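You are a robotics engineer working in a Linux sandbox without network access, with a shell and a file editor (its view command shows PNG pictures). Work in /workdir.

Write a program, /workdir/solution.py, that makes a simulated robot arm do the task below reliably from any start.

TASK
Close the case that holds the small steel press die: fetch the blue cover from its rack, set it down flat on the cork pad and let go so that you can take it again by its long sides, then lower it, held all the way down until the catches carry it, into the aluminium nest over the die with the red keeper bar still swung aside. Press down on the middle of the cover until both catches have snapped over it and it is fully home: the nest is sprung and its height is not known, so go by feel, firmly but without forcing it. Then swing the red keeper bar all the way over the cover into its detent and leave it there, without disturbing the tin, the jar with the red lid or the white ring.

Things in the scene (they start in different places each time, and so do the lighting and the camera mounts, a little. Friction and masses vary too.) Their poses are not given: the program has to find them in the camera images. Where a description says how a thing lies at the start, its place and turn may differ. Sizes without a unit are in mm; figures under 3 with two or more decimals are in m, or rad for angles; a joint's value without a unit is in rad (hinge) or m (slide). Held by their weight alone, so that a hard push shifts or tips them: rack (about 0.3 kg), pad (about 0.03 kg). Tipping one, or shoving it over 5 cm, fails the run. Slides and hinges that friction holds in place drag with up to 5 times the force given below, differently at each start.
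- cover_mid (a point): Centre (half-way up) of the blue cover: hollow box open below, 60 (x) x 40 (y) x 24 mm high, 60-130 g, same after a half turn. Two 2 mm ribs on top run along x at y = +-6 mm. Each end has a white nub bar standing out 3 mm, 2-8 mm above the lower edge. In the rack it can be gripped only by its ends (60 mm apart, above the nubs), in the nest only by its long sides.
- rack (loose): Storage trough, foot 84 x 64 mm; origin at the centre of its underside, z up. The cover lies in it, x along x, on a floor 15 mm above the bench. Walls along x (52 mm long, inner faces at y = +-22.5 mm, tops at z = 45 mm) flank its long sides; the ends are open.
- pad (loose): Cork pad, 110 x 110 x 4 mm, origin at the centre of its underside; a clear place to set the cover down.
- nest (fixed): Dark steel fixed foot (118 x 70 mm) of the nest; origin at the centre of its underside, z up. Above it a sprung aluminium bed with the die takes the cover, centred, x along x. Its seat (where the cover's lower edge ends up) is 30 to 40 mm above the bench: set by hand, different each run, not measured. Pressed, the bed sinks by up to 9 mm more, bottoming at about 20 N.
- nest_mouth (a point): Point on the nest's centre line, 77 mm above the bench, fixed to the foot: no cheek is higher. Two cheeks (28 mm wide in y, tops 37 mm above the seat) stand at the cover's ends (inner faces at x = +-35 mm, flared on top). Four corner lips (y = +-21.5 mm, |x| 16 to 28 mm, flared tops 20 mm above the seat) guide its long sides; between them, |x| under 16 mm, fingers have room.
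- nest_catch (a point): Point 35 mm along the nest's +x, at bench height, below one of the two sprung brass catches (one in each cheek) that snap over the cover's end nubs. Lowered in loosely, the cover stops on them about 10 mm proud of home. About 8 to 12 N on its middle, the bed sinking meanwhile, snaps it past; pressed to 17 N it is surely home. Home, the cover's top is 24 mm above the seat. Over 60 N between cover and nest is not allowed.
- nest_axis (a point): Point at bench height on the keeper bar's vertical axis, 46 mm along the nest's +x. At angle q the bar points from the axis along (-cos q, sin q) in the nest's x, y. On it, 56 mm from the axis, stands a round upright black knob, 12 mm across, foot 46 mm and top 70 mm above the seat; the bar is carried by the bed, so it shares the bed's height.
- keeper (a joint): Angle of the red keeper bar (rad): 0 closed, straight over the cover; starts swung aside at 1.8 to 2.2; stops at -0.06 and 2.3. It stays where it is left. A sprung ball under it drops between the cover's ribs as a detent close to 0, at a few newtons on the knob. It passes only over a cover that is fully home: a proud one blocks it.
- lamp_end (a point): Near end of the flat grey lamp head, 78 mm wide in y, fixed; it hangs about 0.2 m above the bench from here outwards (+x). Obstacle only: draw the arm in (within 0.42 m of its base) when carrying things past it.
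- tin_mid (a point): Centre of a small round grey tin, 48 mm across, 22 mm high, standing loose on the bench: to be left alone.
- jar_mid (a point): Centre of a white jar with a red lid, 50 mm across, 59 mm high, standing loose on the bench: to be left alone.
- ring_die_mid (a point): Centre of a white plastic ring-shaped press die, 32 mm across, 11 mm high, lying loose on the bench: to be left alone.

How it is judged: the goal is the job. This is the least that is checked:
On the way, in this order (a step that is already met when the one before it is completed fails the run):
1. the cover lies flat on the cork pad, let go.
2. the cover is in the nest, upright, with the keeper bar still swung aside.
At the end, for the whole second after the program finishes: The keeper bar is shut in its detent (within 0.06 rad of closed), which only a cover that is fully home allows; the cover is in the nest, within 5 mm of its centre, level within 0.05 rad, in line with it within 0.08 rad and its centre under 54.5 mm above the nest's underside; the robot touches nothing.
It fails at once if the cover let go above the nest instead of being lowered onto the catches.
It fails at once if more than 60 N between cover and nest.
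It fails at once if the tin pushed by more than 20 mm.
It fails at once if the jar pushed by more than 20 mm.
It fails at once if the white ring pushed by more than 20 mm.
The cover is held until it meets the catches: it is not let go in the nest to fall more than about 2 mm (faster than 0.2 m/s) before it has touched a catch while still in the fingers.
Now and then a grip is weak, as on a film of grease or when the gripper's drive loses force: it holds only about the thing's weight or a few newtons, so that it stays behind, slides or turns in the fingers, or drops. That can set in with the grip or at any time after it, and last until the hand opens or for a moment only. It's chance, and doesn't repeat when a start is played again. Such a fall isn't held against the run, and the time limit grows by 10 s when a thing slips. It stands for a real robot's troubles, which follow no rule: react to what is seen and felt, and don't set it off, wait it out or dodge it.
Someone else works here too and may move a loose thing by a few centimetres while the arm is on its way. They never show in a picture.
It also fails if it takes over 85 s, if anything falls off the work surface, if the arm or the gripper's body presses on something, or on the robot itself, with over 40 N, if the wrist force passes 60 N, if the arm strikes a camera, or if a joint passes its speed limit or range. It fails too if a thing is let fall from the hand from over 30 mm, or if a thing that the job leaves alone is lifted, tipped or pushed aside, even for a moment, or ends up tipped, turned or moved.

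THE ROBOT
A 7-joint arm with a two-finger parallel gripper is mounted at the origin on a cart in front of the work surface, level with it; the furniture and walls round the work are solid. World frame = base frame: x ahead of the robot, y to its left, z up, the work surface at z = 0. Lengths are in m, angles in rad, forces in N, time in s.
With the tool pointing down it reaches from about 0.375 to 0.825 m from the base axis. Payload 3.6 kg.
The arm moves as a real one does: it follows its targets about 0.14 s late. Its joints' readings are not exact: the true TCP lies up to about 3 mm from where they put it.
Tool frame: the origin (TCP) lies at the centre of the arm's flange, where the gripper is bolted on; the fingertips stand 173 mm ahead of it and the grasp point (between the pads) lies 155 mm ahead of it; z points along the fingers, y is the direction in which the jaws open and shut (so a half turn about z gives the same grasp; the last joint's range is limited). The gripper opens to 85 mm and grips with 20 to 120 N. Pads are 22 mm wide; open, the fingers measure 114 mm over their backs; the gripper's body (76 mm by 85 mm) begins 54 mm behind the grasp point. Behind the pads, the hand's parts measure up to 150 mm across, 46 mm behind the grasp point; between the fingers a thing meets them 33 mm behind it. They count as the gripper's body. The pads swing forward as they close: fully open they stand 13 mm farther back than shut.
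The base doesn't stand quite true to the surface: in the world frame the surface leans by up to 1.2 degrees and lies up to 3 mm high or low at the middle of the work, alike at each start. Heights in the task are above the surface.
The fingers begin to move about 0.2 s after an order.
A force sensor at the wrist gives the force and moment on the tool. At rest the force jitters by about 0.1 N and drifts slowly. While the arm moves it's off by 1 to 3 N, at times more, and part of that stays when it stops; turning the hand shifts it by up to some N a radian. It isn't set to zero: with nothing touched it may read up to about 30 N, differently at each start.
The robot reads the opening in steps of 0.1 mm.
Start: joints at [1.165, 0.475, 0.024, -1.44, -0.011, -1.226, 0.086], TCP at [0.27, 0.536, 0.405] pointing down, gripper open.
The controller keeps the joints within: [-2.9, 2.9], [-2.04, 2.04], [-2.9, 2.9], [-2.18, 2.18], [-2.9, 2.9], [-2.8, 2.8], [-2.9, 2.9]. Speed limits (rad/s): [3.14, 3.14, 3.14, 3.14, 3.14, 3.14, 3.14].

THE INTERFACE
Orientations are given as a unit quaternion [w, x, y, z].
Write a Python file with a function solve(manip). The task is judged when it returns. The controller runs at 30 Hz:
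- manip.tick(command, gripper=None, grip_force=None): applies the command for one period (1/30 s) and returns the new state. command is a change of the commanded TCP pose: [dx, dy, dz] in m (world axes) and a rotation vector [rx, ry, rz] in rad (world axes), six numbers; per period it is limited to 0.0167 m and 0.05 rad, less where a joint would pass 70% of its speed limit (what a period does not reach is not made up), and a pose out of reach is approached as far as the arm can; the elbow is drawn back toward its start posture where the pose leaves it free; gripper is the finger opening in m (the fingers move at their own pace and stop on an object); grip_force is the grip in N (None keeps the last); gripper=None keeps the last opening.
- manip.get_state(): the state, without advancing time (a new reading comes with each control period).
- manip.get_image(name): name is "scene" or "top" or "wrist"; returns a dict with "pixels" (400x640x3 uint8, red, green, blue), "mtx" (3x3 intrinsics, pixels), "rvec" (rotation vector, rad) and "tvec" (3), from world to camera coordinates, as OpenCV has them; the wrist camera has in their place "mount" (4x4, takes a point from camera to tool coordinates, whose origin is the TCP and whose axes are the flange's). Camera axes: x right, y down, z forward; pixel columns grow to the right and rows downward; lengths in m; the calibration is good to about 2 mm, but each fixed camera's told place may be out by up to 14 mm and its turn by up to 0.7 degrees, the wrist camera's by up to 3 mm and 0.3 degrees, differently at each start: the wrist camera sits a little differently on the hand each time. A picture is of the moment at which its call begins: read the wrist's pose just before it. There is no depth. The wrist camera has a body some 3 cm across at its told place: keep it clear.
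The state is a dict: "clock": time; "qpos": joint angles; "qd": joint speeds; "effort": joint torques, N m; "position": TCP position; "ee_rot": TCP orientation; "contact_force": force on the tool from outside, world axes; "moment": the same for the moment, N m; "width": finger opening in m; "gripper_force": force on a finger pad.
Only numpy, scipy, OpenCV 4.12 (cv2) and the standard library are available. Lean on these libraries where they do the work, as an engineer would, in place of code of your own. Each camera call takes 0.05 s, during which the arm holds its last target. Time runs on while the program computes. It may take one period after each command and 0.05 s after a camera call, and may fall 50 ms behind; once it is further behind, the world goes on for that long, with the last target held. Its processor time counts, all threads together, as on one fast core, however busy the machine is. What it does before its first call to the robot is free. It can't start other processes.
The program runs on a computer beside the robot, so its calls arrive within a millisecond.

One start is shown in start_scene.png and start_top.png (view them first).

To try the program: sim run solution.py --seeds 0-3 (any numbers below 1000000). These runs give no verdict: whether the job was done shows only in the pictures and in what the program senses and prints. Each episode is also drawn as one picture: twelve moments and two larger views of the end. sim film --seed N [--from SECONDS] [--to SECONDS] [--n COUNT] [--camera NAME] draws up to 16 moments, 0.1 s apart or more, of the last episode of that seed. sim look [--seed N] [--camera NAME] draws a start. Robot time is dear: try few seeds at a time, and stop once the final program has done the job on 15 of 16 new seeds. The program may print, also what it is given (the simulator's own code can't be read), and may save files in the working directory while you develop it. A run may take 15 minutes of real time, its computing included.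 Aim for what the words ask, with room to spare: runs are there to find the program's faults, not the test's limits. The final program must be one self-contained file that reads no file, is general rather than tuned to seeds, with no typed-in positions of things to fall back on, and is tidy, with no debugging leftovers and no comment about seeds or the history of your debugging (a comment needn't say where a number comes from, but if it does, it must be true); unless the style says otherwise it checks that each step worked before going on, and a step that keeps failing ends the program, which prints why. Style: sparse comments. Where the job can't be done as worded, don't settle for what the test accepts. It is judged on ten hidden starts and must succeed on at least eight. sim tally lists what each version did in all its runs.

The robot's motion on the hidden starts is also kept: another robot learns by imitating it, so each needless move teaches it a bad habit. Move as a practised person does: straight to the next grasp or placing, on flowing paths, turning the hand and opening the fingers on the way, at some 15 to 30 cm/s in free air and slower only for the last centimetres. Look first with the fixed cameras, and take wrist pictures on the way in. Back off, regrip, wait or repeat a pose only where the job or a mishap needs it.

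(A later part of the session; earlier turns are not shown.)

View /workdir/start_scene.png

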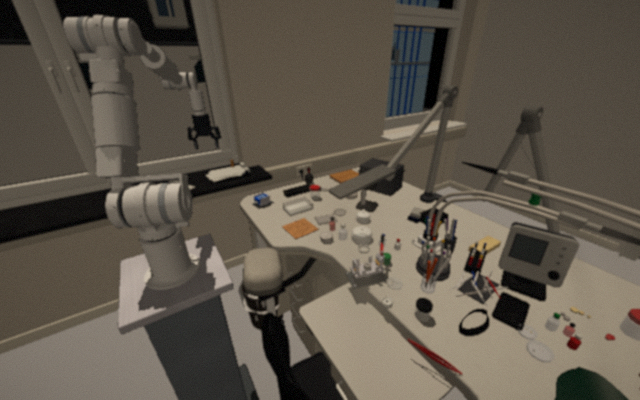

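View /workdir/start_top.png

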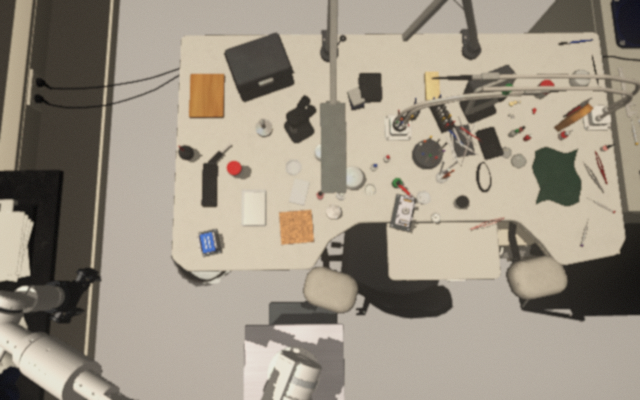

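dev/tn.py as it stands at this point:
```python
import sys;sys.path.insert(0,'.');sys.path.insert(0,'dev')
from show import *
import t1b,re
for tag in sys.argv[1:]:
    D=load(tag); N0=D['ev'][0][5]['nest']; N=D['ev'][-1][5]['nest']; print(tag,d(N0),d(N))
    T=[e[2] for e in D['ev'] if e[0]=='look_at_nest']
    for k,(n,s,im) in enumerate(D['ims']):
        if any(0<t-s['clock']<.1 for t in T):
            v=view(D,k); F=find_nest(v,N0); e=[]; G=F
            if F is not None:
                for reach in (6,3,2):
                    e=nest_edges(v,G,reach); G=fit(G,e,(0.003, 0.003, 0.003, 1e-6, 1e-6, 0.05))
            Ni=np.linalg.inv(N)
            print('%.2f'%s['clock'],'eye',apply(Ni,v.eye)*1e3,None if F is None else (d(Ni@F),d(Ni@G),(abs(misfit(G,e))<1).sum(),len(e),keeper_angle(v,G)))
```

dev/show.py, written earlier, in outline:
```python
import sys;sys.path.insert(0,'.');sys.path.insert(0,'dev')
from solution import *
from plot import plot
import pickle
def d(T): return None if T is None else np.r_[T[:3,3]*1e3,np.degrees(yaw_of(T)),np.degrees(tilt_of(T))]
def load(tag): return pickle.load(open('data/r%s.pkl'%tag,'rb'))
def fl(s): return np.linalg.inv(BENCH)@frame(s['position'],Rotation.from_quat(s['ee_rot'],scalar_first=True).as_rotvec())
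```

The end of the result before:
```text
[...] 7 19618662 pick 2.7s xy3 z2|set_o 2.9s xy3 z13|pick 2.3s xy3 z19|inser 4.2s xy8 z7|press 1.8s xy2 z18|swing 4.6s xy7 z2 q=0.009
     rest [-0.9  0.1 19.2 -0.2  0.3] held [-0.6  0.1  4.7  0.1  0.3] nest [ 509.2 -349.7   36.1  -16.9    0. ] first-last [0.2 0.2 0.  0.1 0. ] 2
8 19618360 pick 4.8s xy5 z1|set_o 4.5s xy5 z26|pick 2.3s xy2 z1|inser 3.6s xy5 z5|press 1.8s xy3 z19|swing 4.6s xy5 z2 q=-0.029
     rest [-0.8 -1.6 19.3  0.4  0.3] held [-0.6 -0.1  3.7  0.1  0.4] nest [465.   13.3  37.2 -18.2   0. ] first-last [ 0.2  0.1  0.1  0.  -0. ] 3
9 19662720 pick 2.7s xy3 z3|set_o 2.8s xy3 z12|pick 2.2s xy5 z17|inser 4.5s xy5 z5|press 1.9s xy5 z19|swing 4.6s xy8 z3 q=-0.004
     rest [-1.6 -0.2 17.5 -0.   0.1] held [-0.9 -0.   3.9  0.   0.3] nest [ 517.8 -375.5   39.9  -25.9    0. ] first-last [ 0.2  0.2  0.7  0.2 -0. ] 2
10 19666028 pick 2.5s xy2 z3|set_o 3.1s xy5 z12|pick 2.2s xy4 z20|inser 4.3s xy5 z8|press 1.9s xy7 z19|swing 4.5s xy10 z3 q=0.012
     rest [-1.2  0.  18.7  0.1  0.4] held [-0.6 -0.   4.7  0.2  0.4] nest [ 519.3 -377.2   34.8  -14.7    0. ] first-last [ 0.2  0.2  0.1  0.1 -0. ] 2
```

```bash
cd /workdir; python3 dev/show.py 19618810 11 16; cp pics/w.png pics/w6.png; python3 dev/tn.py 19618810 | sed 's/array//g;s/np.\(int\|float\)64//g'; python3 dev/show.py 19618360 4 17; cp pics/p.png pics/p8.png;  python3 dev/show.py 19618564 0 15
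```

View /workdir/pics/w6.png

View /workdir/pics/p.png

View /workdir/pics/p8.png

```text
shift [-0.1 -1.9  1.7] lamp [ 548. -132.]
 9.38 11.66 pick           None 146ms cover [423.3 276.5  16.   12.2   0. ] hand [423.3 276.    9.6  12.2] 
12.14 12.14 look_at_load   None 17ms held [-0.1  0.1  5.5 -0.   1. ] hand [421.2 271.3  58.5  12.2] 
12.86 12.86 look_at_load   None 3ms held [-0.1  0.   5.5  0.   0.6] hand [429.9 123.3 127.1  12.3] 
12.86 12.86 look_at_nest   None 4ms nest [436. -30.  35.  12.   0.] hand [429.9 123.3 127.1  12.3] None
13.04 13.04 look_at_load   None 6ms held [-0.2 -0.1  5.3  0.1  0.3] hand [432.2  77.5 127.2  12.5] 
13.04 13.04 look_at_nest   None 3ms nest [436. -30.  35.  12.   0.] hand [432.2  77.5 127.2  12.5] None
13.22 13.22 look_at_load   None 8ms held [-0.   0.   5.6  0.1  0.6] hand [434.9  27.9 126.2  12.4] 
13.22 13.22 look_at_nest   None 0ms nest [436. -30.  35.  12.   0.] hand [434.9  27.9 126.2  12.4] None
13.41 13.41 look_at_load   None 6ms held [-0.1 -0.1  5.4  0.1  0.4] hand [436.9 -17.4 114.8  11.8] 
13.41 13.41 look_at_nest   None 4ms nest [436. -30.  35.  12.   0.] hand [436.9 -17.4 114.8  11.8] None
11.66 13.41 insert         Mishap("the nest's catches were not seen") 147ms cover [436.7  -6.3 125.4  12.1   0.7] hand [436.9 -17.4 114.8  11.8] 
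13.59 13.59 look_at_load   None 9ms held [-0.2 -0.   5.3  0.1  0.5] hand [436.3 -32.3 101.   11.7] 
14.68 14.68 look_at_nest   None 33ms nest [433.3 -26.7  39.6  11.7   0. ] hand [382.6 -40.3 134.8  12.3] 2.11914327105069
13.41 14.68 recover        None 89ms cover [436.1 -30.6 109.2  11.8   0.5] hand [382.6 -40.3 134.8  12.3] 
14.76 14.76 look_at_load   None 4ms held [-0.1 -0.1  5.4  0.1  0.4] hand [382.4 -40.8 134.7  12.2] 
14.76 14.76 look_at_nest   None 15ms nest [433.3 -26.7  39.4  11.7   0. ] hand [382.4 -40.8 134.7  12.2] 2.119651900816069
15.07 15.07 look_at_load   None 5ms held [ 0.   0.1  5.8 -0.   0.6] hand [387.5 -40.8 153.1  11.7] 
15.07 15.07 look_at_nest   None 12ms nest [433.3 -26.7  39.5  11.7   0. ] hand [387.5 -40.8 153.1  11.7] 2.1203070135008377
15.39 15.39 look_at_load   None 6ms held [-0.2 -0.1  5.3  0.1  0.4] hand [426.3 -29.4 142.4  11.8] 
15.39 15.39 look_at_nest   None 11ms nest [433.3 -26.8  39.5  11.7   0. ] hand [426.3 -29.4 142.4  11.8] 2.117728907242986
19618810 [436. -30.  35.  12.   0.] [433.3 -26.8  39.5  11.7   0. ]
0.167 12.81 eye [101.2 184.7 228.5] None
0.137 12.99 eye [ 94.3 138.5 228.7] None
0.165 13.18 eye [ 86.3  89.1 228.2] None
0.159 13.36 eye [ 78.7  43.  222. ] None
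0.205 14.62 eye [ 19.8  21.1 236.4] (([-0.2, -0. , -4.5, -0.1,  0. ]), ([0. , 0. , 0.1, 0. , 0. ]), (87), 88, (2.11914327105069))
0.207 14.71 eye [ 19.4  20.5 236.2] (([-0.2, -0.1, -4.5,  0. ,  0. ]), ([-0. ,  0. , -0.2,  0. ,  0. ]), (88), 89, (2.119506691247968))
0.203 15.03 eye [ 20.1  18.8 250.5] (([-0.2, -0. , -4.5, -0.1,  0. ]), ([-0.1,  0.1,  0.3,  0. ,  0. ]), (91), 92, (2.119477784816883))
0.175 15.34 eye [ 59.2  22.  251.9] None
shift [0.8 0.  0.4] lamp [ 548. -136.]
 4.12  4.12 look_at_cover  True 20ms cover [ 488.4 -295.9   27.    36.5    0. ] hand [ 481.9 -299.4   90.2  -54.6] 
 0.27  5.08 pick           None 210ms cover [ 488.4 -295.9   27.    36.5    0. ] hand [ 487.8 -296.2   18.8  -53.6] 
 5.57  5.57 look_at_load   None 6ms held [ -0.9  -0.1   7.2 -89.6   0.9] hand [ 484.9 -294.    68.7  -54. ] 
 6.32  6.32 look_at_load   None 4ms held [ -0.7  -0.    7.4 -90.1   1.3] hand [ 381.9 -175.1  127.1  -70.8] 
 7.07  7.07 look_at_load   None 7ms held [ -1.   -0.1   7.  -90.    1. ] hand [403.2  18.5 126.8 -96.8] 
 7.55  7.55 look_at_load   None 4ms held [ -0.9  -0.1   7.1 -90.    1. ] hand [ 407.9  144.3  128.1 -110. ] 
 7.55  7.55 look_at_pad    None 7ms pad [424. 298.   4.  70.   0.] hand [ 407.9  144.3  128.1 -110. ] 
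 7.83  7.83 look_at_load   None 7ms held [ -0.9  -0.1   6.9 -90.    1.2] hand [ 416.1  223.6  121.3 -113.3] 
 7.83  7.83 look_at_pad    None 4ms pad [424. 298.   4.  70.   0.] hand [ 416.1  223.6  121.3 -113.3] 
 8.12  8.12 look_at_load   None 4ms held [ -0.9  -0.1   6.8 -89.9   1.5] hand [ 420.9  281.1   73.6 -113.6] 
 8.12  8.12 look_at_pad    None 7ms pad [424. 282.   4.  60.   0.] hand [ 420.9  281.1   73.6 -113.6] 
 9.53  9.53 look_at_pad    None 8ms pad [420. 278.   4.  60.   0.] hand [ 421.8  277.     6.  -113.3] 
 9.53  9.53 look_at_cover  True 21ms cover [423.7 279.4  16.  -23.4   0. ] hand [ 421.8  277.     6.  -113.3] 
 5.08  9.53 set_on_pad     None 277ms cover [423.7 279.4  16.  -23.4   0. ] hand [ 421.8  277.     6.  -113.3] 
10.15 10.15 look_at_cover  True 16ms cover [423.8 279.5  16.  -23.1   0. ] hand [422.9 277.2  26.8 -90.8] 
10.77 10.77 look_at_cover  True 26ms cover [424.  279.5  16.  -23.1   0. ] hand [423.1 277.1  27.  -48.2] 
11.15 11.15 look_at_cover  True 27ms cover [424.1 279.9  16.  -23.2   0. ] hand [423.5 276.8  27.  -25.2] 
 9.53 11.85 pick           None 190ms cover [424.1 279.9  16.  -23.2   0. ] hand [422.9 277.   10.8 -22.8] 
12.30 12.30 look_at_load   None 7ms held [-0.4 -0.1  3.8 -0.1  0.3] hand [423.1 276.   50.4 -22.7] 
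12.92 12.92 look_at_load   None 3ms held [-0.5 -0.2  3.7  0.1  0.3] hand [443.  164.  128.7 -23.1] 
12.92 12.92 look_at_nest   None 19ms nest [465.2  13.4  37.3 -18.2   0. ] hand [443.  164.  128.7 -23.1] None
13.10 13.10 look_at_load   None 6ms held [-0.5 -0.2  3.6  0.1  0.2] hand [449.6 119.1 129.3 -22.2] 
13.10 13.10 look_at_nest   None 15ms nest [465.1  13.4  37.4 -18.2   0. ] hand [449.6 119.1 129.3 -22.2] 2.04759861371531
13.42 13.42 look_at_load   None 7ms held [-0.5 -0.2  3.8  0.1  0.2] hand [464.3  34.9 123.5 -19.6] 
13.42 13.42 look_at_nest   None 15ms nest [465.   13.3  37.2 -18.2   0. ] hand [464.3  34.9 123.5 -19.6] 2.031005396920131
15.23 15.23 look_at_load   None 6ms held [-0.6 -0.1  3.7  0.1  0.4] hand [464.4  12.   52.3 -17.9] 
11.85 15.47 insert         None 238ms cover [463.8  12.1  56.5 -17.9   0.3] hand [464.3  11.7  52.4 -17.9] 
shift [-2.1 -1.8 -1.8] lamp [ 544. -132.]
 1.18  1.18 look_at_cover  False 3ms cover [412. 322.  27.   0.   0.] hand [351.8 416.  149.4  78.2] 
 1.43  1.43 look_at_cover  True 10ms cover [411.9 322.9  27.    2.4   0. ] hand [383.9 367.6 124.1  85.8] 
 1.68  1.68 look_at_cover  True 10ms cover [411.5 322.7  27.    2.3   0. ] hand [410.7 325.2  96.2  89.6] 
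 1.93  1.93 look_at_cover  True 10ms cover [411.5 322.6  27.    1.9   0. ] hand [414.6 320.6  61.   91.3] 
 0.26  2.76 pick           None 126ms cover [411.5 322.6  27.    1.9   0. ] hand [411.7 322.8  21.   91.9] 
 3.24  3.24 look_at_load   None 7ms held [ -0.4   0.2   4.9 -90.1   0.6] hand [410.5 320.   67.6  91.8] 
 3.99  3.99 look_at_load   None 8ms held [ -0.8   0.    4.4 -89.9   0.4] hand [408.9 158.8 127.8  86.4] 
 4.74  4.74 look_at_load   None 3ms held [ -0.7   0.1   4.6 -90.1   0.3] hand [401.3 -42.6 129.   76.3] 
 5.49  5.49 look_at_load   None 7ms held [ -0.2   0.2   5.  -90.2   0.7] hand [ 413.1 -234.8  129.4   67.6] 
 5.78  5.78 look_at_load   None 6ms held [ -0.4   0.1   4.6 -90.1   0.4] hand [ 462.9 -292.9  127.3   66.2] 
 5.78  5.78 look_at_pad    None 7ms pad [ 516. -346.    4.   60.    0.] hand [ 462.9 -292.9  127.3   66.2] 
 6.06  6.06 look_at_load   None 4ms held [ -0.7  -0.    4.2 -89.9   0.5] hand [ 501.8 -339.5   89.8   65.7] 
 6.06  6.06 look_at_pad    None 7ms pad [ 512. -350.    4.   60.    0.] hand [ 501.8 -339.5   89.8   65.7] 
 7.47  7.47 look_at_pad    None 7ms pad [ 512. -350.    4.   60.    0.] hand [ 511.7 -349.2    8.5   66. ] 
 7.47  7.47 look_at_cover  True 15ms cover [ 512.2 -349.2   16.   -24.2    0. ] hand [ 511.7 -349.2    8.5   66. ] 
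 2.76  7.47 set_on_pad     None 254ms cover [ 512.2 -349.2   16.   -24.2    0. ] hand [ 511.7 -349.2    8.5   66. ] 
 8.09  8.09 look_at_cover  True 12ms cover [ 512.5 -349.3   16.   -24.2    0. ] hand [ 510.3 -349.6   27.8   42.7] 
 8.71  8.71 look_at_cover  True 9ms cover [ 512.8 -349.6   16.   -24.     0. ] hand [ 510.4 -349.5   28.     0.4] 
 9.06  9.06 look_at_cover  True 12ms cover [ 512.8 -349.7   16.   -24.1    0. ] hand [ 510.6 -349.4   27.9  -21. ] 
 7.47  9.76 pick           None 121ms cover [ 512.8 -349.7   16.   -24.1    0. ] hand [ 512.2 -349.8    8.5  -24.1] 
10.21 10.21 look_at_load   None 5ms held [ 0.2  0.   7.  -0.1  0.2] hand [ 509.1 -347.3   51.3  -24.2] 
10.96 10.96 look_at_load   None 4ms held [ 0.6  0.1  7.5 -0.   0.4] hand [ 413.3 -231.6  127.2  -24. ] 
11.41 11.41 look_at_load   None 7ms held [0.7 0.1 7.5 0.  0.9] hand [ 389.4 -120.3  127.1  -24.1] 
11.41 11.41 look_at_nest   None 19ms nest [434.1  21.6  42.  -19.1   0. ] hand [ 389.4 -120.3  127.1  -24.1] 2.0831343144448415
11.59 11.59 look_at_load   None 5ms held [ 0.2 -0.1  6.7  0.1  0.2] hand [401.3 -81.6 127.3 -23.9] 
11.59 11.59 look_at_nest   None 19ms nest [434.2  21.7  41.8 -19.1   0. ] hand [401.3 -81.6 127.3 -23.9] 2.0830900908116967
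11.91 11.91 look_at_load   None 6ms held [ 0.1 -0.   6.8  0.   0.2] hand [427.3   1.3 125.  -20.4] 
11.91 11.91 look_at_nest   None 16ms nest [434.4  21.8  41.6 -19.1   0. ] hand [427.3   1.3 125.  -20.4] 2.080759718655285
13.96 13.96 look_at_load   None 11ms held [ 0.1 -0.  10.3 -0.   0.9] hand [434.5  21.6  49.7 -19.1] 
 9.76 14.19 insert         None 290ms cover [434.6  21.5  60.4 -19.1   0.9] hand [434.4  21.6  49.6 -19.1]
```

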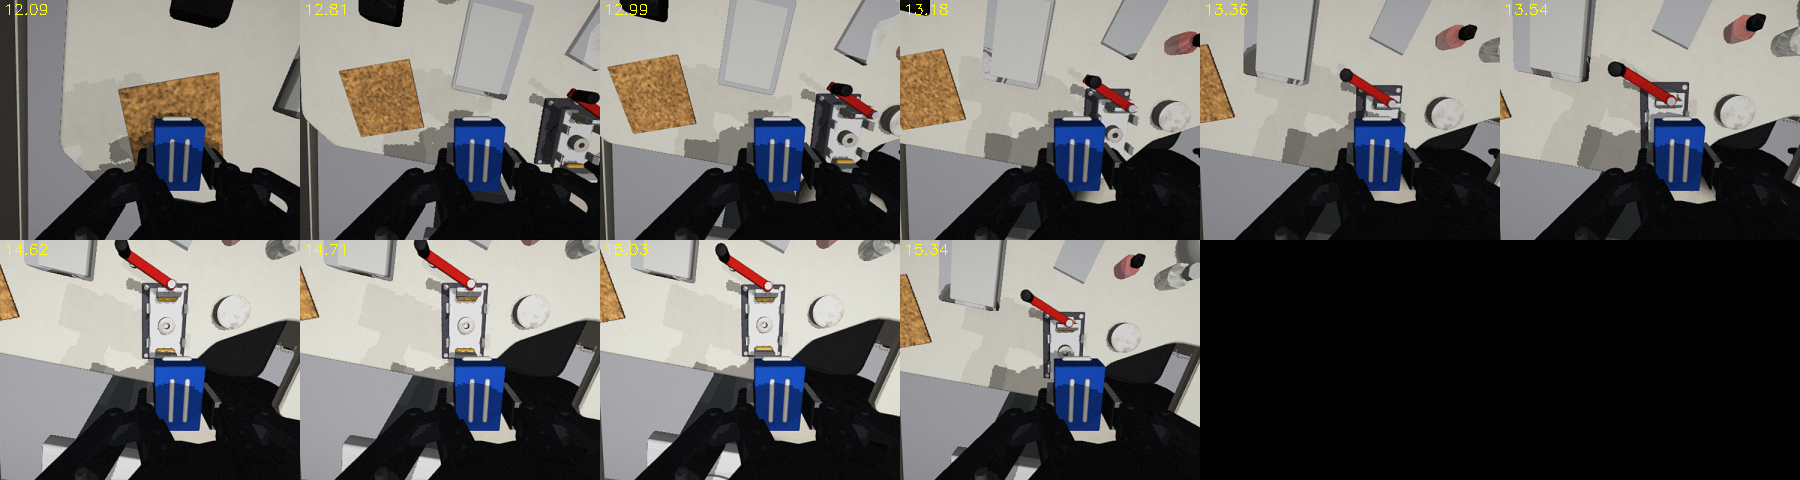

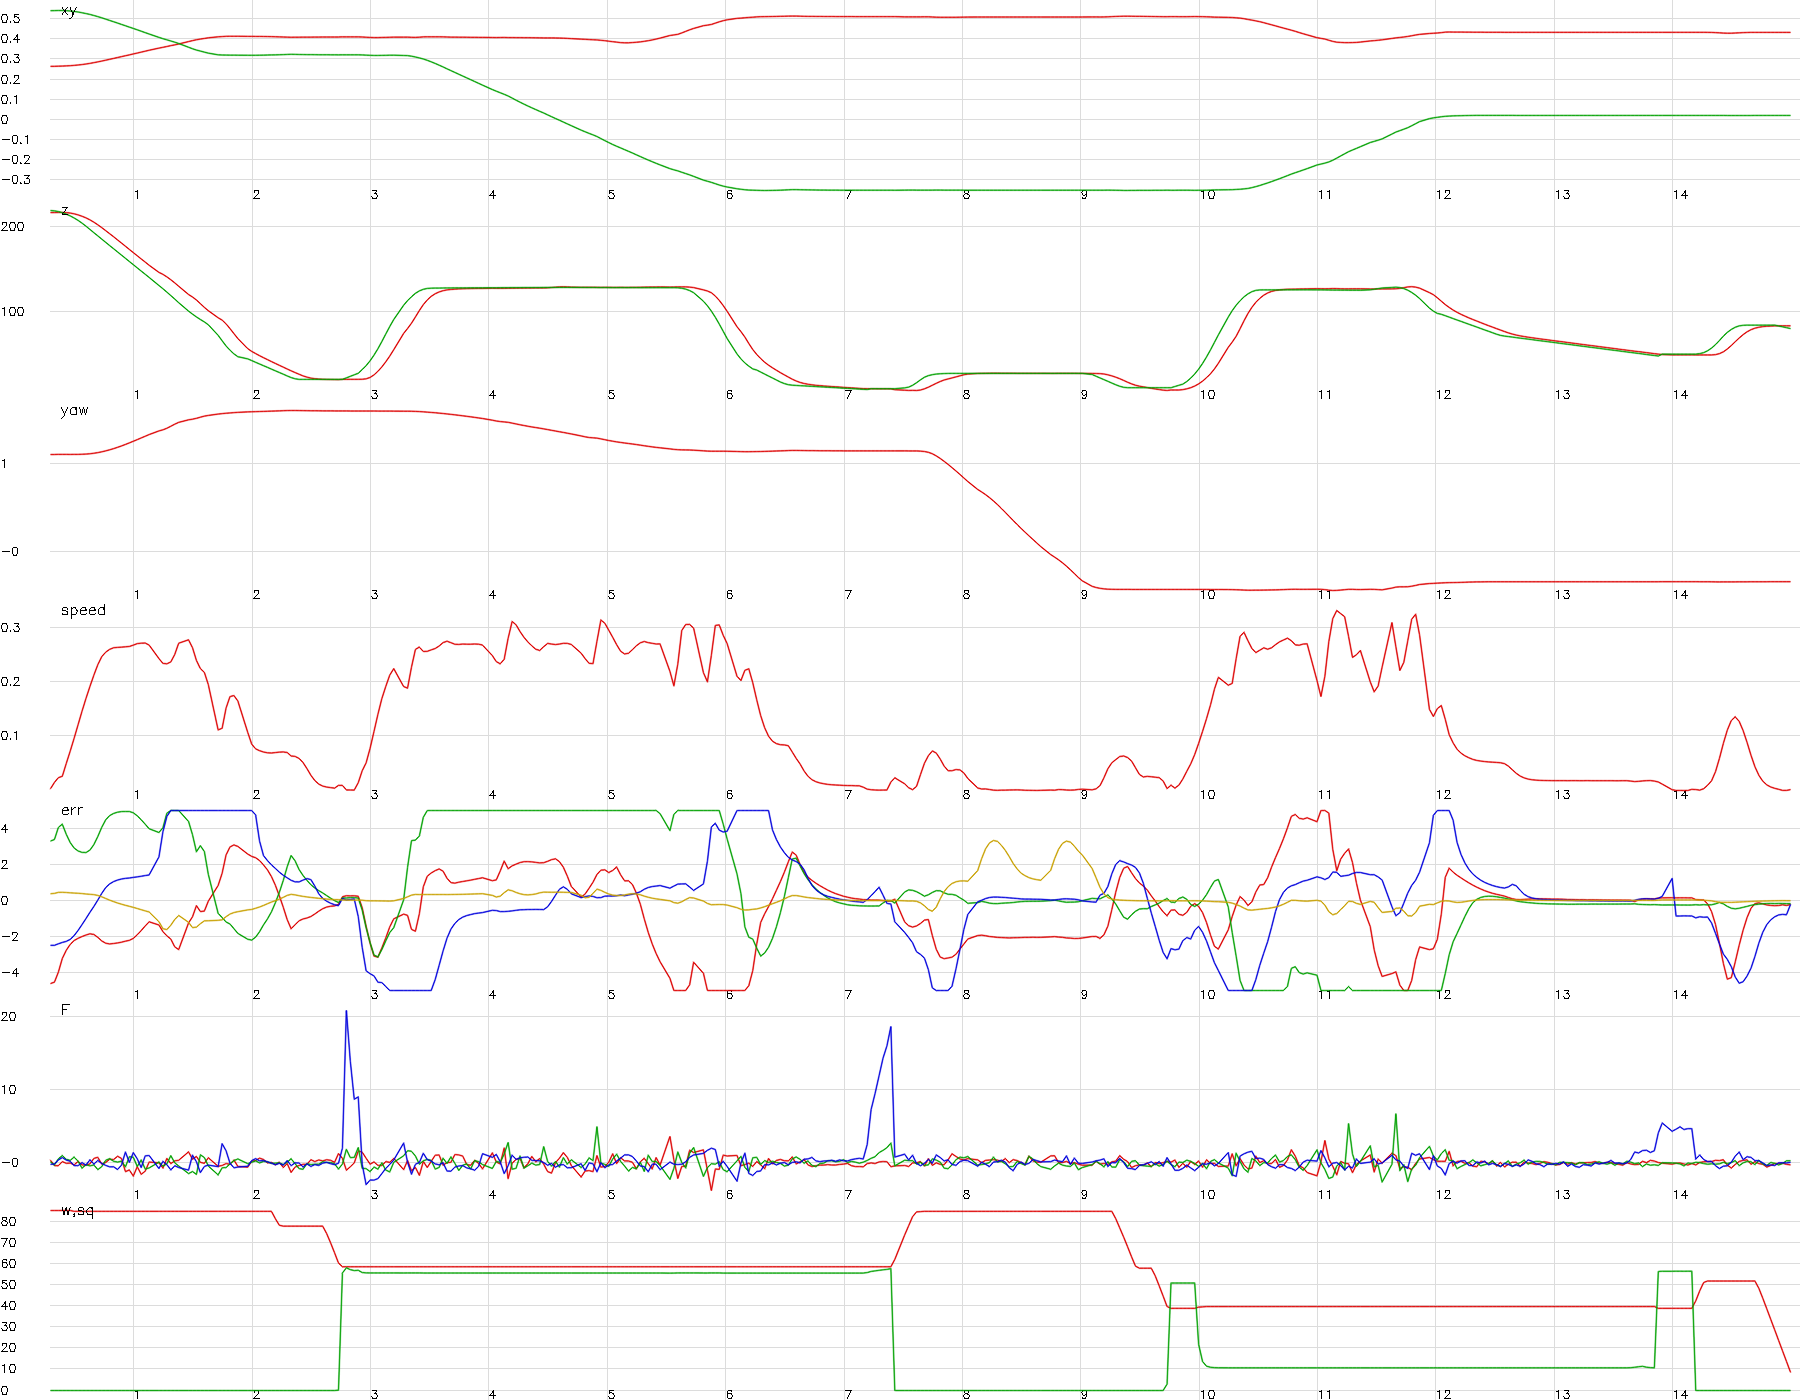

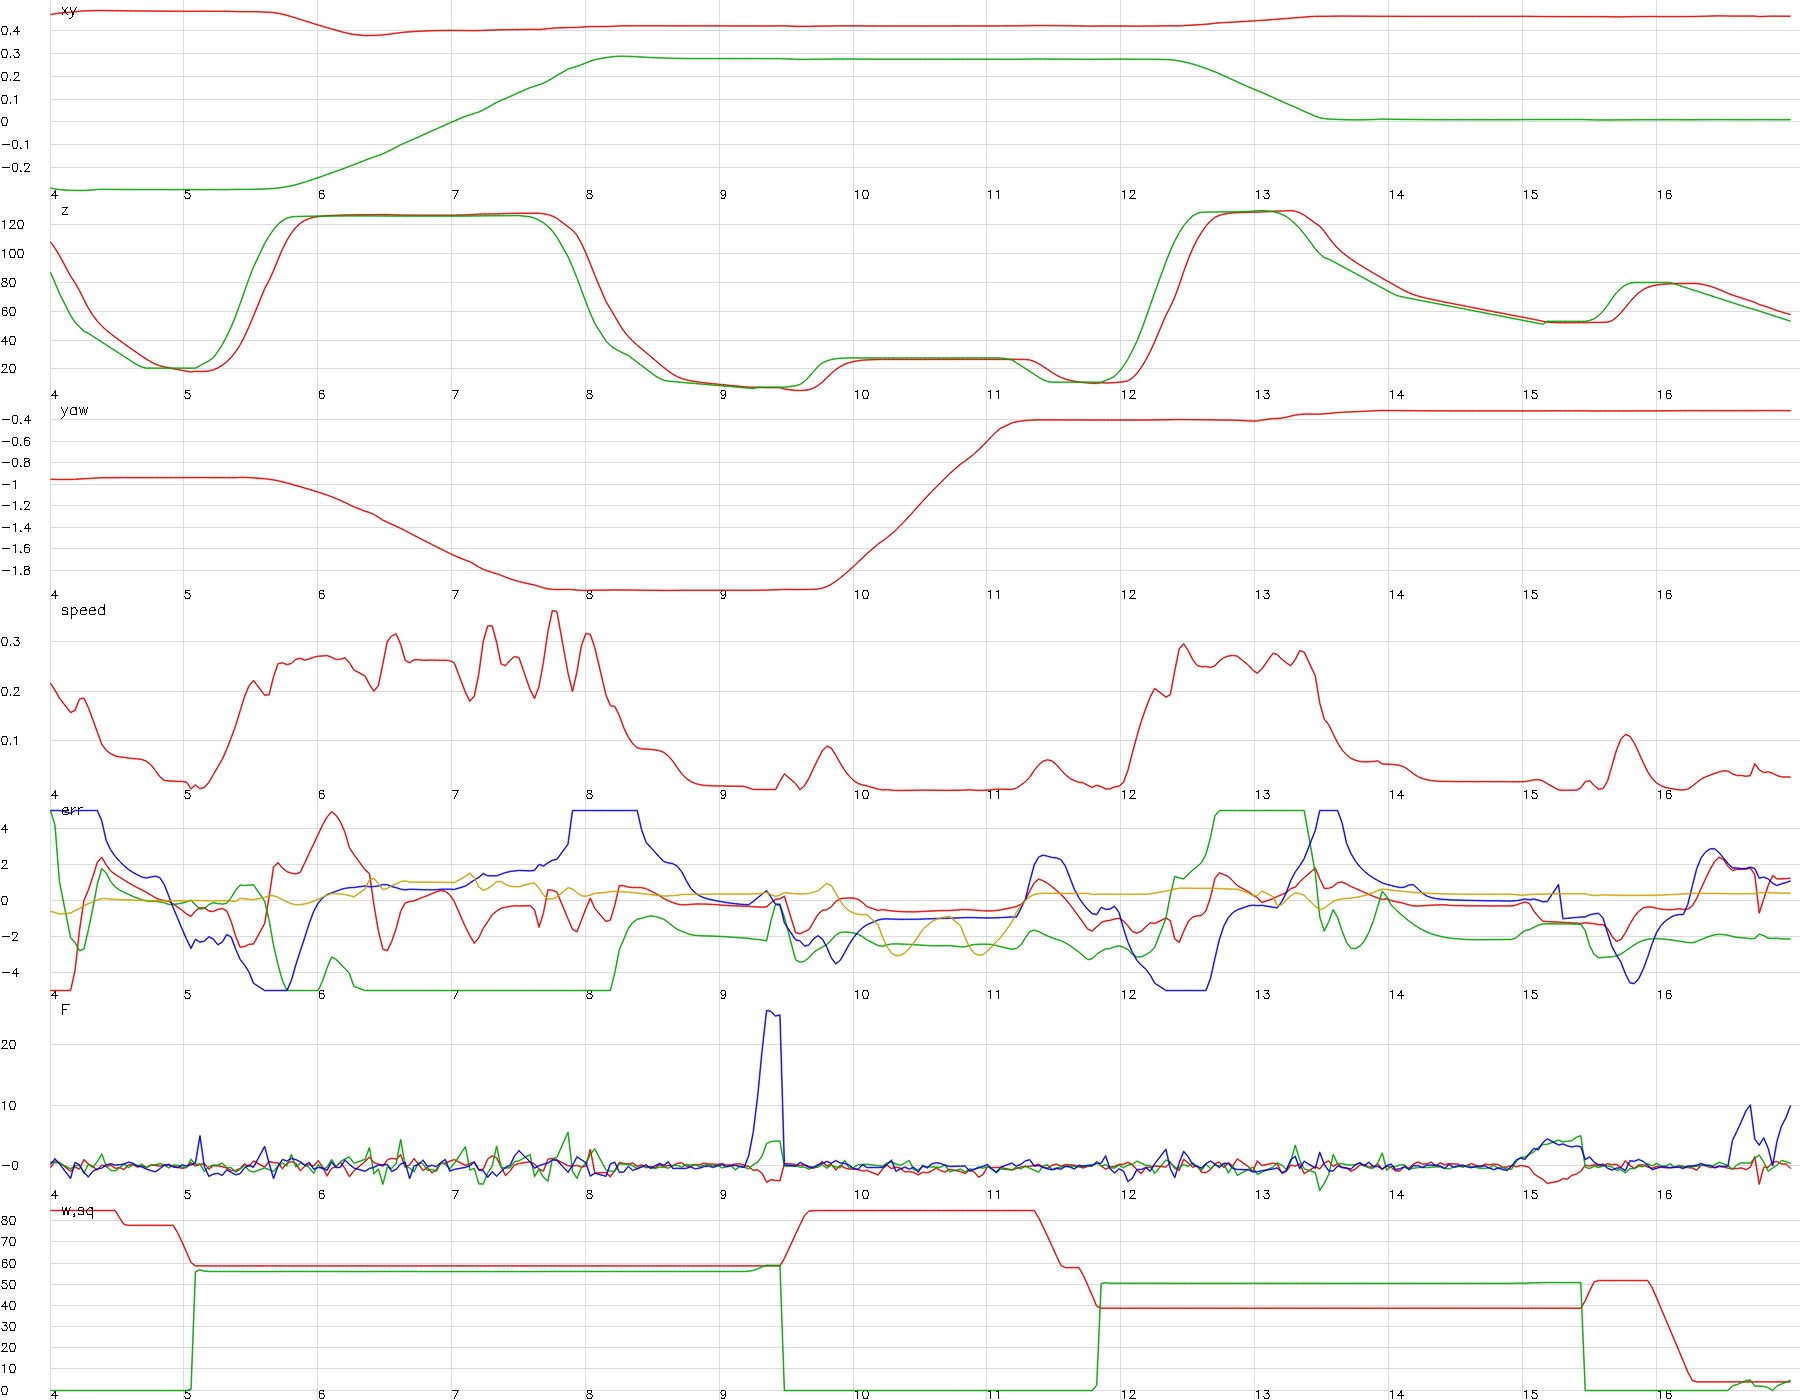

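```bash
cd /workdir; python3 - <<'E'
import sys;sys.path.insert(0,'.');sys.path.insert(0,'dev')
from show import *
o=[]
for tag,ts in (('19618810',(12.81,12.99,13.18,13.36)),('19447484',(12.06,12.24,12.43,12.61))):
    D=load(tag);N=D['ev'][-1][5]['nest']
    for k,(n,s,im) in enumerate(D['ims']):
        if any(abs(t-s['clock'])<.02 for t in ts):
            v=view(D,k);X,Y=np.meshgrid(np.arange(-.08,.08,.00035),np.arange(.07,-.07,-.00035))
            P=apply(N,np.dstack([X,Y,0*X+.009]));x=v.sample(P);b=v.sample(P,brassiness)
            x=(255*(x/255)**.6).astype(np.uint8);x[cv2.morphologyEx((b>np.median(b)+.1).astype(np.uint8),cv2.MORPH_GRADIENT,np.ones((2,2)))>0]=(0,255,0);o.append(x)
cv2.imwrite('pics/z.png',np.vstack([np.hstack(o[:4]),np.hstack(o[4:])])[...,::-1])
D=load('19618360')
for l in D['log']:
    if 5.4<l[0]['clock']<8.3: print('%.2f'%l[0]['clock'],(l[0]['qpos']*100).round(),(l[0]['qd']*100).round())
E
```

View /workdir/pics/z.png

```text
5.42 [ -31.   71.  -25. -165.   24.  -82.   26.] [ -1. -25.   1.   6. -14. -30.  18.]
5.45 [ -31.   71.  -25. -165.   24.  -83.   27.] [  0. -29.  -0.   9. -15. -34.  15.]
5.48 [ -31.   69.  -25. -165.   23.  -84.   27.] [  0. -32.  -0.  10. -15. -38.  18.]
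5.52 [ -31.   68.  -25. -164.   23.  -86.   28.] [  1. -36.  -0.   8. -16. -40.  21.]
5.60 [ -31.   65.  -25. -164.   22.  -89.   30.] [  6. -31.  -4.   3. -10. -29.  19.]
5.63 [ -30.   64.  -26. -164.   21.  -90.   30.] [  8. -31.  -6.  -3.  -7. -29.  24.]
5.67 [ -30.   63.  -26. -164.   21.  -91.   31.] [ 11. -43. -10. -10.  -9. -26.  30.]
5.70 [ -30.   62.  -26. -165.   21.  -92.   32.] [ 15. -50. -14. -21.  -9. -24.  33.]
5.73 [ -29.   60.  -27. -165.   21.  -92.   33.] [ 18. -51. -15. -31.  -8. -16.  35.]
5.77 [ -28.   58.  -27. -167.   20.  -93.   35.] [ 20. -51. -15. -40.  -6.  -9.  38.]
5.80 [ -28.   56.  -28. -168.   20.  -93.   36.] [ 23. -50. -15. -48.  -5.  -1.  41.]
5.83 [ -27.   55.  -28. -170.   20.  -93.   38.] [ 28. -48. -17. -54.  -5.  -0.  45.]
5.87 [ -26.   53.  -29. -172.   20.  -93.   39.] [ 32. -46. -15. -59.  -2.  10.  46.]
5.90 [ -25.   52.  -29. -174.   20.  -92.   41.] [ 34. -44. -15. -62.  -2.  16.  49.]
5.93 [ -24.   50.  -30. -176.   20.  -92.   42.] [ 37. -42. -16. -64.  -1.  19.  52.]
5.97 [ -22.   49.  -30. -178.   20.  -91.   44.] [ 39. -41. -16. -64.  -1.  22.  54.]
6.00 [ -21.   48.  -31. -180.   20.  -90.   46.] [ 42. -40. -16. -65.  -1.  23.  58.]
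6.03 [ -20.   46.  -32. -182.   20.  -89.   48.] [ 44. -40. -17. -64.  -1.  23.  62.]
6.07 [ -18.   45.  -32. -184.   20.  -89.   50.] [ 47. -39. -17. -63.  -1.  23.  67.]
6.10 [ -16.   44.  -33. -186.   20.  -88.   52.] [ 45. -38. -16. -61.  -0.  21.  71.]
6.13 [ -15.   42.  -33. -188.   19.  -87.   55.] [ 48. -37. -18. -60.  -3.  21.  78.]
6.17 [ -13.   41.  -34. -190.   19.  -87.   58.] [ 51. -36. -18. -57.  -2.  18.  83.]
6.20 [ -12.   40.  -34. -192.   19.  -86.   60.] [ 54. -34. -17. -53.  -2.  14.  89.]
6.23 [ -10.   39.  -35. -194.   19.  -86.   64.] [ 57. -32. -17. -50.  -2.  17.  95.]
6.27 [  -8.   38.  -36. -195.   19.  -85.   67.] [ 60. -29. -16. -44.  -2.  16. 101.]
6.35 [  -2.   36.  -37. -198.   19.  -84.   75.] [ 64. -16. -10. -24.  -0.   8.  80.]
6.38 [  -0.   35.  -37. -199.   19.  -84.   78.] [ 59. -12.  -7. -17.  -0.   6.  90.]
6.42 [   2.   35.  -37. -200.   19.  -84.   81.] [ 60.  -9. -11. -14.  -0.   5. 122.]
6.45 [   4.   35.  -38. -200.   19.  -83.   85.] [ 62.  -6. -10. -10.   0.   3. 130.]
6.48 [   6.   35.  -38. -200.   19.  -83.   90.] [ 77.  -5. -14.  -8.  -2.   6. 142.]
6.52 [   9.   35.  -38. -200.   19.  -83.   94.] [ 81.  -3.  -7.  -5.   4.   2. 121.]
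6.55 [  11.   35.  -39. -201.   19.  -83.   98.] [ 83.  -2.  -7.  -4.   3.   4. 131.]
6.58 [  14.   34.  -39. -201.   19.  -83.  103.] [ 85.  -2.  -8.  -4.   3.   5. 133.]
6.62 [  17.   34.  -39. -201.   20.  -83.  107.] [ 76.  -2.  -3.  -2.   7.   3. 126.]
6.65 [  19.   34.  -39. -201.   20.  -83.  111.] [ 72.  -1. -10.  -3.   1.   6. 127.]
6.68 [  22.   34.  -40. -201.   20.  -83.  116.] [ 72.  -1.  -9.  -3.   3.   0. 126.]
6.72 [  24.   34.  -40. -201.   20.  -83.  120.] [ 72.  -1.  -8.  -2.   4.   0. 126.]
6.75 [  27.   34.  -40. -201.   20.  -83.  124.] [ 72.  -1.  -8.  -2.   3.   1. 126.]
6.78 [  29.   34.  -40. -201.   20.  -83.  128.] [ 72.  -1.  -8.  -1.   3.   0. 125.]
6.82 [  31.   34.  -41. -201.   20.  -83.  133.] [ 72.  -0.  -8.  -1.   4.   0. 125.]
6.85 [  34.   34.  -41. -201.   20.  -83.  137.] [ 71.  -0.  -8.  -0.   3.   0. 125.]
6.88 [  36.   34.  -41. -201.   20.  -83.  141.] [ 71.   0.  -7.   0.   3.   0. 124.]
6.92 [  38.   34.  -41. -201.   21.  -83.  145.] [ 71.  -0.  -7.  -0.   4.  -0. 123.]
6.95 [  41.   34.  -42. -201.   21.  -83.  149.] [ 70.   0.  -7.   0.   4.   0. 123.]
6.98 [  43.   34.  -42. -201.   21.  -83.  153.] [ 70.  -0.  -6.   0.   4.  -0. 122.]
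7.02 [  45.   34.  -42. -201.   21.  -83.  157.] [ 69.   0.  -6.   0.   4.   0. 121.]
7.10 [  51.   34.  -42. -201.   21.  -83.  166.] [49.  1. -2.  4.  4. -5. 84.]
7.13 [  52.   34.  -43. -201.   21.  -83.  169.] [49.  3. -8.  5.  3. -4. 95.]
7.17 [  54.   34.  -43. -201.   21.  -83.  173.] [ 49.   6.  -6.   9.   5. -11. 121.]
7.20 [  56.   35.  -43. -200.   22.  -83.  177.] [ 68.   9. -17.  12.   3.  -0. 130.]
7.23 [  58.   35.  -43. -200.   22.  -83.  181.] [ 67.   7.   6.  14.   5.  -5. 122.]
7.27 [  60.   35.  -43. -200.   22.  -83.  185.] [ 75.  10.   0.  14.   4.  -1. 119.]
7.30 [  63.   35.  -43. -199.   22.  -83.  189.] [ 75.   9.  -0.  15.   4.  -1. 112.]
7.33 [  65.   36.  -43. -199.   22.  -84.  193.] [ 64.  10.   4.  17.   9.  -6. 102.]
7.37 [  67.   36.  -43. -198.   22.  -84.  196.] [ 55.  11.  -2.  17.  -0.  -6. 105.]
7.40 [  69.   36.  -43. -197.   22.  -84.  200.] [ 54.  11.   0.  18.   2.  -7. 106.]
7.43 [  71.   37.  -43. -197.   22.  -84.  203.] [52. 11.  3. 19.  3. -7. 98.]
7.47 [  73.   37.  -43. -196.   23.  -84.  206.] [52. 12.  5. 21.  2. -8. 97.]
7.50 [  74.   38.  -43. -195.   23.  -85.  209.] [49. 13.  7. 22.  2. -8. 92.]
7.58 [  78.   39.  -42. -194.   23.  -85.  216.] [34. 10.  7. 17.  2. -6. 63.]
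7.62 [  79.   39.  -42. -193.   23.  -86.  218.] [ 31.  12.   4.  19.  -0. -12.  70.]
7.65 [  80.   40.  -42. -192.   23.  -86.  221.] [ 28.  17.  10.  28.   2. -26.  79.]
7.68 [  81.   40.  -41. -191.   23.  -87.  224.] [26. 24. 15. 35.  1. -8. 85.]
7.72 [  82.   41.  -41. -190.   23.  -87.  226.] [38. 27. 18. 38. -1. -6. 74.]
7.75 [  83.   42.  -40. -189.   23.  -87.  229.] [40. 30. 23. 40.  2. -5. 76.]
7.78 [  85.   43.  -39. -187.   23.  -87.  231.] [39. 31. 23. 37.  2.  1. 70.]
7.87 [  87.   46.  -37. -185.   23.  -87.  236.] [18. 26. 20. 24.  2.  1. 41.]
7.90 [  88.   46.  -37. -184.   23.  -87.  238.] [14. 27. 14. 20. -0.  3. 40.]
7.93 [  88.   47.  -36. -183.   23.  -87.  239.] [11. 37. 21. 20.  6.  5. 39.]
7.97 [  89.   49.  -35. -183.   24.  -86.  240.] [10. 45. 26. 18.  8. 30. 36.]
8.00 [  89.   50.  -35. -182.   24.  -85.  241.] [10. 47. 27. 13.  9. 42. 29.]
8.03 [  89.   52.  -34. -182.   24.  -83.  242.] [10. 47. 27. 11.  8. 38. 22.]
8.07 [  89.   53.  -33. -182.   25.  -82.  243.] [ 1. 45. 28.  4. 10. 40. 17.]
8.15 [  89.   57.  -31. -182.   25.  -79.  244.] [-2. 30. 18.  0.  6. 30.  7.]
8.18 [  89.   58.  -30. -181.   25.  -78.  244.] [-5. 27. 16.  1.  6. 29.  2.]
8.22 [  89.   59.  -30. -182.   26.  -77.  244.] [-9. 27. 17. -4.  6. 40. -0.]
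8.25 [  89.   59.  -29. -182.   26.  -75.  244.] [-11.  23.  16.  -7.   4.  33.  -0.]
8.28 [  88.   60.  -29. -182.   26.  -74.  244.] [-12.  17.  14. -10.   3.  27.  -4.]
```

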